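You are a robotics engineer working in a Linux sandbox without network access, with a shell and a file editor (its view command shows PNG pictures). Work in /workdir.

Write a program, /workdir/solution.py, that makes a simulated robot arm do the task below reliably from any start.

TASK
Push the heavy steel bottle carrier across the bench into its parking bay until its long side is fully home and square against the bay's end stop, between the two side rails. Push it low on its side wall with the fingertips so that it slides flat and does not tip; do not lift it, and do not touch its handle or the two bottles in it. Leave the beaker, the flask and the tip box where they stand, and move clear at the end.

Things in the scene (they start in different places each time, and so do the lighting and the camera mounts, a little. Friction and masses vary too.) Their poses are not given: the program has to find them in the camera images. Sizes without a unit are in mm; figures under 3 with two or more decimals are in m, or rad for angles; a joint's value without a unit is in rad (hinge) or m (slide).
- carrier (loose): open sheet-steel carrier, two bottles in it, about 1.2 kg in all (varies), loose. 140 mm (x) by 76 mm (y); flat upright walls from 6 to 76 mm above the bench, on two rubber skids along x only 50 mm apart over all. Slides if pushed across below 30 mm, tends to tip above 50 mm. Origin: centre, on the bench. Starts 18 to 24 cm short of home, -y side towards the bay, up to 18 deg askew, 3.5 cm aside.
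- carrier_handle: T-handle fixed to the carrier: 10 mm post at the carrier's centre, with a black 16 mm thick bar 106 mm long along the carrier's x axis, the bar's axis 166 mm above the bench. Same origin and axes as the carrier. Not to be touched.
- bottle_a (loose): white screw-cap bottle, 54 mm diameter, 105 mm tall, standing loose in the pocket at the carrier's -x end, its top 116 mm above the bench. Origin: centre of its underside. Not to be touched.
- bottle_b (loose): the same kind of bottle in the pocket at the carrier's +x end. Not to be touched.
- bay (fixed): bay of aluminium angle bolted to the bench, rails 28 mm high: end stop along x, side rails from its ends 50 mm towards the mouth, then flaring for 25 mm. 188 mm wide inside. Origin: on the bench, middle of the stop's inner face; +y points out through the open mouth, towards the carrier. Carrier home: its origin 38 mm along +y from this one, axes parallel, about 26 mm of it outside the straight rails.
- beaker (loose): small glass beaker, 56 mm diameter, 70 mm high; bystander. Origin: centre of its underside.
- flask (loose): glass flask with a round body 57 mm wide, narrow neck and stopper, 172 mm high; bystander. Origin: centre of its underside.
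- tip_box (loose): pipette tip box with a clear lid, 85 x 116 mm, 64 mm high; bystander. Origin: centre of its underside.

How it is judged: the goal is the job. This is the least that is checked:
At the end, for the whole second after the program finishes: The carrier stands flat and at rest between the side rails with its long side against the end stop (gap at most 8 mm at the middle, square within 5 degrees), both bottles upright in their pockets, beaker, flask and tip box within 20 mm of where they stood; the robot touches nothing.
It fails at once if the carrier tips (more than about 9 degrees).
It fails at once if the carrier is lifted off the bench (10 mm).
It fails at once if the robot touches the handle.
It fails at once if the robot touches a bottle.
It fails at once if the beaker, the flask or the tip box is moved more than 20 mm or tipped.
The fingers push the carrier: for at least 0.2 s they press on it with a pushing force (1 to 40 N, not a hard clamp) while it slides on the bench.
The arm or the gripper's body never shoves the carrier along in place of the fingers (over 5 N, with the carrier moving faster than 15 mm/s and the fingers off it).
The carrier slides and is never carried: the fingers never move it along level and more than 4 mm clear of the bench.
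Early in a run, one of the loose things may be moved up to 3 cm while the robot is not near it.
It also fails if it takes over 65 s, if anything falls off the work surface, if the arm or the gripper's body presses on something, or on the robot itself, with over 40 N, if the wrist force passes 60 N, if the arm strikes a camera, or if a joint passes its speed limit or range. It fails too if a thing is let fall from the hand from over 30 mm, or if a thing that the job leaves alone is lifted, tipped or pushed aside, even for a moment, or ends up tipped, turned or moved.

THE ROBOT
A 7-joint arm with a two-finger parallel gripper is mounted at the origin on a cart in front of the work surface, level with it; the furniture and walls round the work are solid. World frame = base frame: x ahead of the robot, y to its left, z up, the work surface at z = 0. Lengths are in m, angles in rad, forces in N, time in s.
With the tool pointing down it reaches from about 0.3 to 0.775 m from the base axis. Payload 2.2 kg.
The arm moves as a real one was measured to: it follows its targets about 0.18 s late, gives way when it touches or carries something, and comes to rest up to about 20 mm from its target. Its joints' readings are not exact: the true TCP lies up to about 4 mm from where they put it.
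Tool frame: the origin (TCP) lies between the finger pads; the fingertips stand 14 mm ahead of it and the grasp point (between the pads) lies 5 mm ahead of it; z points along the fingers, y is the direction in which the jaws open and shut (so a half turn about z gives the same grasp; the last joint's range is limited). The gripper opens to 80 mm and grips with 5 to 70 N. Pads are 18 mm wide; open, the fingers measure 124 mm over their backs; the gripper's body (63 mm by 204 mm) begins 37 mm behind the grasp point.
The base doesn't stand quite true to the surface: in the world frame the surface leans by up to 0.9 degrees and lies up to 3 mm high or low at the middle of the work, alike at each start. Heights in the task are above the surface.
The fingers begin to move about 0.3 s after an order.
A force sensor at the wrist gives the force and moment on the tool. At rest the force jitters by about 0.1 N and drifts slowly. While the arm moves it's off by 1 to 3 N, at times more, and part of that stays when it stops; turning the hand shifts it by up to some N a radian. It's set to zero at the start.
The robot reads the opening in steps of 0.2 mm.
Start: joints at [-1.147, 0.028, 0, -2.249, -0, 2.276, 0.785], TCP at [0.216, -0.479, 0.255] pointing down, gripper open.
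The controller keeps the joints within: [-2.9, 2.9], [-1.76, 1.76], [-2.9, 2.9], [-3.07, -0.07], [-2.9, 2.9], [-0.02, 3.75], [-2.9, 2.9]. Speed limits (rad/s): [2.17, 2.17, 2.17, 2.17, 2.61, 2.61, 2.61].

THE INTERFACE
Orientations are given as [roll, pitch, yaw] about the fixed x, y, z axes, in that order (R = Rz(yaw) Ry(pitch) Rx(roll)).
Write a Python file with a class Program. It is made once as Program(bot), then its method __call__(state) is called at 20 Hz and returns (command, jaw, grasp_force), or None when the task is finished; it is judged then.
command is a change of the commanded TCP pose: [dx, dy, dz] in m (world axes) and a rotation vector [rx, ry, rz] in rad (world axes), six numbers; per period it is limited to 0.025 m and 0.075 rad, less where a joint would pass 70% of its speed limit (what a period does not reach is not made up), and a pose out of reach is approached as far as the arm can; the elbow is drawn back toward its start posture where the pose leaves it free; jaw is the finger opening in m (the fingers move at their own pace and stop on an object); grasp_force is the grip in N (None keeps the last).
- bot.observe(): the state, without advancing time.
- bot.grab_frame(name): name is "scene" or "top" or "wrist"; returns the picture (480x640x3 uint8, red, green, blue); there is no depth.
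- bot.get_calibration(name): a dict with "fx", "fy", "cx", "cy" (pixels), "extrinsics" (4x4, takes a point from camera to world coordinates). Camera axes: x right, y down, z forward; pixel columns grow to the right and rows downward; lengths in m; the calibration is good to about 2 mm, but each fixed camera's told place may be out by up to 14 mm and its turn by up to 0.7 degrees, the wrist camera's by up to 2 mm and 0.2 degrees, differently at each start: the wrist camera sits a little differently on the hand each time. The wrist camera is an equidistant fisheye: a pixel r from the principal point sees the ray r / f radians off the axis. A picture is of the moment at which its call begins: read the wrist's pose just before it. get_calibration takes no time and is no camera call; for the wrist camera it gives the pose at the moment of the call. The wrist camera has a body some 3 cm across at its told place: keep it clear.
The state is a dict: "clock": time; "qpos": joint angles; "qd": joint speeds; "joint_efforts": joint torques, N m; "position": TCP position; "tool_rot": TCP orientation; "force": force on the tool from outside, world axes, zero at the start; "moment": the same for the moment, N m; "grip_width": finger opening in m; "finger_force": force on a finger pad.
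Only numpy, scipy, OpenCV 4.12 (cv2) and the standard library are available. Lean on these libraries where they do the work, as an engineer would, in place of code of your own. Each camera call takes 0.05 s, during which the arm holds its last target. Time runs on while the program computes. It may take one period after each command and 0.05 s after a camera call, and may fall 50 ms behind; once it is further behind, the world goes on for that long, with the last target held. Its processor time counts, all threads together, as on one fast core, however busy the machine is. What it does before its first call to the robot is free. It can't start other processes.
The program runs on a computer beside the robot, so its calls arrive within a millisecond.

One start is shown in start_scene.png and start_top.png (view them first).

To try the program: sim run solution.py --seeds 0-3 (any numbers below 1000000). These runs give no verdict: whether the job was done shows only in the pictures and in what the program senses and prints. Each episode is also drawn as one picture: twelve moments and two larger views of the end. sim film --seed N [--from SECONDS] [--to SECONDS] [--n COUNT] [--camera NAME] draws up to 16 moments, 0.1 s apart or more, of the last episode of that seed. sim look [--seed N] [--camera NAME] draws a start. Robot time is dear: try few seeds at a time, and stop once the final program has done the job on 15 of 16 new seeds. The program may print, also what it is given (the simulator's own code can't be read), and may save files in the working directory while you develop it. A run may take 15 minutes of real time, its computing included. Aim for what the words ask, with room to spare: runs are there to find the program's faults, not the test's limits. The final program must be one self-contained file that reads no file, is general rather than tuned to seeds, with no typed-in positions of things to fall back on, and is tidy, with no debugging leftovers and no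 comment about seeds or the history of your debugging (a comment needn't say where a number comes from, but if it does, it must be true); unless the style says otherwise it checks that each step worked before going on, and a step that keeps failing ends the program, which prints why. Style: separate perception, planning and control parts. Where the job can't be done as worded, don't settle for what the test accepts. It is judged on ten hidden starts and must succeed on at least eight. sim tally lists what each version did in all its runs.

View /workdir/start_scene.png

View /workdir/start_top.png

```bash
cd /workdir; ls -la; sim --help; sim run --help; sim look --help; sim film --help; nproc; python3 -c "import cv2,scipy,numpy;print(cv2.__version__)"
```

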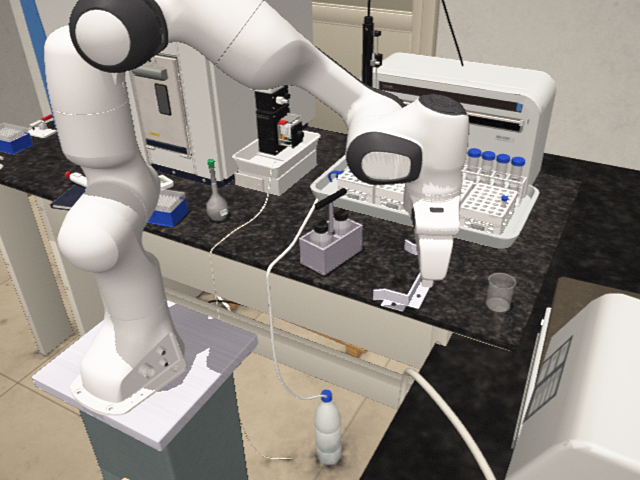

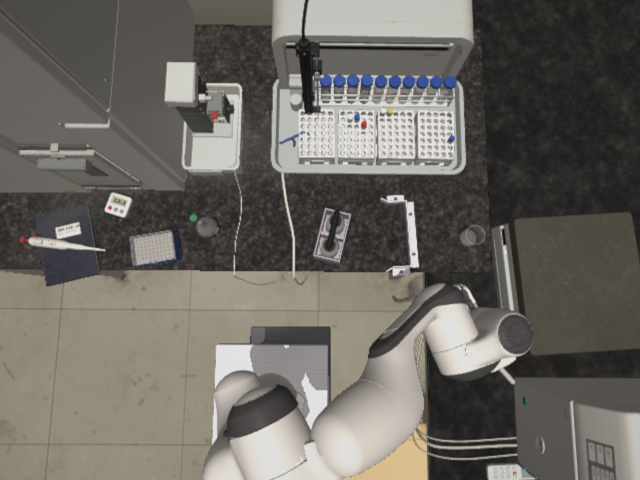

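```text
total 868
drwxr-xr-x  3 agent agent   4096 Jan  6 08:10 .
drwxr-xr-x 23 root  root    4096 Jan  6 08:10 ..
drwxr-xr-x  2 agent agent   4096 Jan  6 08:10 pics
-rw-r--r--  1 agent agent 503817 Jan  1  1970 start_scene.png
-rw-r--r--  1 agent agent 365183 Jan  1  1970 start_top.png
usage: sim [-h] {run,look,film,tally} ...

positional arguments:
  {run,look,film,tally}

options:
  -h, --help            show this help message and exit
usage: sim run [-h] [--seeds SEEDS] [--film] program

positional arguments:
  program

options:
  -h, --help     show this help message and exit
  --seeds SEEDS
  --film
usage: sim look [-h] [--seed SEED] [--camera CAMERA]

options:
  -h, --help       show this help message and exit
  --seed SEED
  --camera CAMERA
usage: sim film [-h] [--seed SEED] [--from START] [--to STOP] [--n N]
                [--camera CAMERA]

options:
  -h, --help       show this help message and exit
  --seed SEED
  --from START
  --to STOP
  --n N
  --camera CAMERA
4
4.12.0
```

```bash
cd /workdir; cat > cap.py <<'E'
import numpy as np, cv2, pickle, time, os
class Program:
    def __init__(s,bot):
        s.bot=bot
    def __call__(s,st):
        d={'st':st}
        for n in ('top','scene','wrist'):
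            d[n+'_c']=s.bot.get_calibration(n); d[n]=s.bot.grab_frame(n)
        os.makedirs('cap',exist_ok=True)
        k=len(os.listdir('cap'))
        pickle.dump(d,open('cap/%d_%d.pkl'%(k,os.getpid()),'wb'))
        np.set_printoptions(precision=4,suppress=True)
        print(st); print({k:v for k,v in d.items() if k.endswith('_c')})
        return None
E
sim run cap.py --seeds 0-5; ls cap pics; sim tally
```

```text
seed 0: ran (1.45 s)
  peaks (forces smoothed over 0.04 s; joint_speed as a share of its limit): {'wrist_N': 0.06, 'joint_speed': 0.0}
  printed:
    {'clock': 0.0, 'qpos': array([-1.1471,  0.0277,  0.0001, -2.2525, -0.    ,  2.2766,  0.7854]), 'qd': array([-0.0024, -0.001 , -0.002 , -0.0003,  0.0006,  0.0035,  0.0007]), 'joint_efforts': array([  0.2835, -29.5394,   0.3047,  21.4315,   0.4713,   2.4266,
             0.0297]), 'position': array([ 0.2153, -0.4773,  0.2531]), 'tool_rot': array([-3.1416,  0.0036, -1.147 ]), 'force': array([0., 0., 0.]), 'moment': array([-0.0024, -0.0016, -0.0037]), 'finger_force': 0.0, 'grip_width': 0.08058499999999999}
    {'top_c': {'fx': 462.0525841697412, 'fy': 462.0525841697412, 'cx': 328.31693514186827, 'cy': 236.89291206759123, 'extrinsics': array([[-0.003 , -0.9879,  0.1548,  0.2787],
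           [-1.    ,  0.0016, -0.0096, -0.1104],
           [ 0.0092, -0.1549, -0.9879,  1.343 ],
           [ 0.    ,  0.    ,  0.    ,  1.    ]])}, 'scene_c': {'fx': 594.1135069215688, 'fy': 594.1135069215688, 'cx': 323.9186355545439, 'cy': 235.3971755845486, 'extrinsics': array([[ 0.4808, -0.5124,  0.7115, -0.5554],
           [-0.8763, -0.2526,  0.4102, -0.7377],
           [-0.0305, -0.8207, -0.5705,  0.85  ],
           [ 0.    ,  0.    ,  0.    ,  1.    ]])}, 'wrist_c': {'fx': 371.64829954431775, 'fy': 371.64829954431775, 'cx': 317.63871465388485, 'cy': 227.98327603670376, 'extrinsics': array([[-0.9113, -0.3878, -0.1386,  0.2461],
           [-0.4118,  0.8573,  0.309 , -0.543 ],
           [-0.001 ,  0.3386, -0.9409,  0.3324],
           [ 0.    ,  0.    ,  0.    ,  1.    ]])}}
seed 1: ran (1.45 s)
  peaks (forces smoothed over 0.04 s; joint_speed as a share of its limit): {'wrist_N': 0.06, 'joint_speed': 0.0}
  printed:
    {'clock': 0.0, 'qpos': array([-1.1471,  0.0277,  0.0001, -2.2525,  0.    ,  2.2766,  0.7854]), 'qd': array([-0.0021, -0.0002,  0.0025,  0.0017,  0.0009,  0.0017,  0.0014]), 'joint_efforts': array([  0.2841, -29.5353,   0.3067,  21.4364,   0.475 ,   2.4282,
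             0.0296]), 'position': array([ 0.2153, -0.4773,  0.2531]), 'tool_rot': array([-3.1416,  0.0036, -1.147 ]), 'force': array([0., 0., 0.]), 'moment': array([ 0.0036, -0.0083,  0.0024]), 'finger_force': 0.0, 'grip_width': 0.08058499999999999}
    {'top_c': {'fx': 462.0525841697412, 'fy': 462.0525841697412, 'cx': 328.31693514186827, 'cy': 236.89291206759123, 'extrinsics': array([[-0.0188, -0.9912,  0.1312,  0.2686],
           [-0.9998,  0.0178, -0.0089, -0.1181],
           [ 0.0065, -0.1314, -0.9913,  1.3323],
           [ 0.    ,  0.    ,  0.    ,  1.    ]])}, 'scene_c': {'fx': 594.1135069215688, 'fy': 594.1135069215688, 'cx': 323.9186355545439, 'cy': 235.3971755845486, 'extrinsics': array([[ 0.4981, -0.4895,  0.7157, -0.5358],
           [-0.8671, -0.2781,  0.4133, -0.717 ],
           [-0.0033, -0.8264, -0.563 ,  0.8447],
           [ 0.    ,  0.    ,  0.    ,  1.    ]])}, 'wrist_c': {'fx': 371.64829954431775, 'fy': 371.64829954431775, 'cx': 317.63871465388485, 'cy': 227.98327603670376, 'extrinsics': array([[-0.9113, -0.3878, -0.1386,  0.2461],
           [-0.4118,  0.8573,  0.309 , -0.543 ],
           [-0.001 ,  0.3386, -0.9409,  0.3324],
           [ 0.    ,  0.    ,  0.    ,  1.    ]])}}
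seed 2: ran (1.45 s)
  peaks (forces smoothed over 0.04 s; joint_speed as a share of its limit): {'wrist_N': 0.06, 'joint_speed': 0.0}
  printed:
    {'clock': 0.0, 'qpos': array([-1.1471,  0.0277,  0.0001, -2.2525, -0.    ,  2.2766,  0.7854]), 'qd': array([ 0.0014,  0.0008,  0.0014, -0.002 ,  0.0006,  0.0005,  0.0006]), 'joint_efforts': array([  0.2835, -29.5391,   0.3005,  21.4314,   0.4724,   2.4269,
             0.0252]), 'position': array([ 0.2153, -0.4773,  0.2531]), 'tool_rot': array([-3.1416,  0.0036, -1.147 ]), 'force': array([0., 0., 0.]), 'moment': array([ 0.0009,  0.0047, -0.0026]), 'finger_force': 0.0, 'grip_width': 0.08058499999999999}
    {'top_c': {'fx': 462.0525841697412, 'fy': 462.0525841697412, 'cx': 328.31693514186827, 'cy': 236.89291206759123, 'extrinsics': array([[-0.0304, -0.9875,  0.1545,  0.2621],
           [-0.9995,  0.0303, -0.0029, -0.1292],
           [-0.0018, -0.1546, -0.988 ,  1.3702],
           [ 0.    ,  0.    ,  0.    ,  1.    ]])}, 'scene_c': {'fx': 594.1135069215688, 'fy': 594.1135069215688, 'cx': 323.9186355545439, 'cy': 235.3971755845486, 'extrinsics': array([[ 0.4988, -0.4932,  0.7127, -0.5626],
           [-0.8667, -0.2833,  0.4105, -0.7316],
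           [-0.0005, -0.8225, -0.5688,  0.8507],
           [ 0.    ,  0.    ,  0.    ,  1.    ]])}, 'wrist_c': {'fx': 371.64829954431775, 'fy': 371.64829954431775, 'cx': 317.63871465388485, 'cy': 227.98327603670376, 'extrinsics': array([[-0.9113, -0.3878, -0.1386,  0.2461],
           [-0.4118,  0.8573,  0.309 , -0.543 ],
           [-0.001 ,  0.3386, -0.9409,  0.3324],
           [ 0.    ,  0.    ,  0.    ,  1.    ]])}}
seed 3: ran (1.45 s)
  peaks (forces smoothed over 0.04 s; joint_speed as a share of its limit): {'wrist_N': 0.06, 'joint_speed': 0.0}
  printed:
    {'clock': 0.0, 'qpos': array([-1.1471,  0.0277,  0.0001, -2.2525,  0.    ,  2.2766,  0.7854]), 'qd': array([ 0.0002,  0.0013, -0.0005, -0.0015, -0.0005, -0.0015,  0.0003]), 'joint_efforts': array([  0.2877, -29.5373,   0.3027,  21.4276,   0.4723,   2.4293,
             0.0305]), 'position': array([ 0.2153, -0.4773,  0.2531]), 'tool_rot': array([-3.1416,  0.0036, -1.147 ]), 'force': array([0., 0., 0.]), 'moment': array([-0.0024, -0.0033, -0.0051]), 'finger_force': 0.0, 'grip_width': 0.08058499999999999}
    {'top_c': {'fx': 462.0525841697412, 'fy': 462.0525841697412, 'cx': 328.31693514186827, 'cy': 236.89291206759123, 'extrinsics': array([[-0.012 , -0.9903,  0.1382,  0.2764],
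           [-0.9999,  0.0109, -0.0092, -0.1292],
           [ 0.0076, -0.1383, -0.9904,  1.3634],
           [ 0.    ,  0.    ,  0.    ,  1.    ]])}, 'scene_c': {'fx': 594.1135069215688, 'fy': 594.1135069215688, 'cx': 323.9186355545439, 'cy': 235.3971755845486, 'extrinsics': array([[ 0.5249, -0.4707,  0.7091, -0.5504],
           [-0.8507, -0.3177,  0.4188, -0.718 ],
           [ 0.0281, -0.8231, -0.5672,  0.8553],
           [ 0.    ,  0.    ,  0.    ,  1.    ]])}, 'wrist_c': {'fx': 371.64829954431775, 'fy': 371.64829954431775, 'cx': 317.63871465388485, 'cy': 227.98327603670376, 'extrinsics': array([[-0.9113, -0.3878, -0.1386,  0.2461],
           [-0.4118,  0.8573,  0.309 , -0.543 ],
           [-0.001 ,  0.3386, -0.9409,  0.3324],
           [ 0.    ,  0.    ,  0.    ,  1.    ]])}}
seed 4: ran (1.45 s)
  peaks (forces smoothed over 0.04 s; joint_speed as a share of its limit): {'wrist_N': 0.06, 'joint_speed': 0.0}
  printed:
    {'clock': 0.0, 'qpos': array([-1.1471,  0.0277,  0.0001, -2.2525,  0.    ,  2.2766,  0.7854]), 'qd': array([-0.0007, -0.0011, -0.0011,  0.0003,  0.0004, -0.0006,  0.0003]), 'joint_efforts': array([  0.2849, -29.5424,   0.3012,  21.4322,   0.4704,   2.4323,
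             0.0242]), 'position': array([ 0.2153, -0.4773,  0.2531]), 'tool_rot': array([-3.1416,  0.0036, -1.147 ]), 'force': array([0., 0., 0.]), 'moment': array([ 0.0095, -0.0068,  0.0102]), 'finger_force': 0.0, 'grip_width': 0.08058499999999999}
    {'top_c': {'fx': 462.0525841697412, 'fy': 462.0525841697412, 'cx': 328.31693514186827, 'cy': 236.89291206759123, 'extrinsics': array([[-0.0378, -0.9869,  0.1568,  0.2723],
           [-0.9992,  0.0357, -0.0162, -0.1212],
           [ 0.0104, -0.1572, -0.9875,  1.3254],
           [ 0.    ,  0.    ,  0.    ,  1.    ]])}, 'scene_c': {'fx': 594.1135069215688, 'fy': 594.1135069215688, 'cx': 323.9186355545439, 'cy': 235.3971755845486, 'extrinsics': array([[ 0.4956, -0.5078,  0.7047, -0.5447],
           [-0.8685, -0.2951,  0.3982, -0.7095],
           [ 0.0057, -0.8094, -0.5873,  0.8736],
           [ 0.    ,  0.    ,  0.    ,  1.    ]])}, 'wrist_c': {'fx': 371.64829954431775, 'fy': 371.64829954431775, 'cx': 317.63871465388485, 'cy': 227.98327603670376, 'extrinsics': array([[-0.9113, -0.3878, -0.1386,  0.2461],
           [-0.4118,  0.8573,  0.309 , -0.543 ],
           [-0.001 ,  0.3386, -0.9409,  0.3324],
           [ 0.    ,  0.    ,  0.    ,  1.    ]])}}
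seed 5: ran (1.45 s)
  peaks (forces smoothed over 0.04 s; joint_speed as a share of its limit): {'wrist_N': 0.06, 'joint_speed': 0.0}
  printed:
    {'clock': 0.0, 'qpos': array([-1.1471,  0.0277,  0.0001, -2.2525,  0.    ,  2.2766,  0.7854]), 'qd': array([-0.0012, -0.0021,  0.0007, -0.0003,  0.0005, -0.0031, -0.001 ]), 'joint_efforts': array([  0.2867, -29.5434,   0.305 ,  21.4257,   0.4697,   2.4258,
             0.0314]), 'position': array([ 0.2153, -0.4773,  0.2531]), 'tool_rot': array([-3.1416,  0.0036, -1.147 ]), 'force': array([0., 0., 0.]), 'moment': array([-0.0008,  0.0021,  0.0034]), 'finger_force': 0.0, 'grip_width': 0.08058499999999999}
    {'top_c': {'fx': 462.0525841697412, 'fy': 462.0525841697412, 'cx': 328.31693514186827, 'cy': 236.89291206759123, 'extrinsics': array([[-0.025 , -0.9861,  0.164 ,  0.2495],
           [-0.9996,  0.0233, -0.0126, -0.1222],
           [ 0.0087, -0.1642, -0.9864,  1.3579],
           [ 0.    ,  0.    ,  0.    ,  1.    ]])}, 'scene_c': {'fx': 594.1135069215688, 'fy': 594.1135069215688, 'cx': 323.9186355545439, 'cy': 235.3971755845486, 'extrinsics': array([[ 0.4877, -0.4882,  0.7238, -0.5447],
           [-0.873 , -0.2666,  0.4085, -0.705 ],
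           [-0.0064, -0.831 , -0.5562,  0.8476],
           [ 0.    ,  0.    ,  0.    ,  1.    ]])}, 'wrist_c': {'fx': 371.64829954431775, 'fy': 371.64829954431775, 'cx': 317.63871465388485, 'cy': 227.98327603670376, 'extrinsics': array([[-0.9113, -0.3878, -0.1386,  0.2461],
           [-0.4118,  0.8573,  0.309 , -0.543 ],
           [-0.001 ,  0.3386, -0.9409,  0.3324],
           [ 0.    ,  0.    ,  0.    ,  1.    ]])}}
6 run
cap:
0_868.pkl
1_867.pkl
2_866.pkl
3_863.pkl
4_901.pkl
5_899.pkl

pics:
version 1, cap.py: 6 runs, on seeds 0-5; peak wrist force 0 N, highest fall 0 mm, largest shift of a thing to be left alone 0 mm
The program as it stands hasn't run.
```

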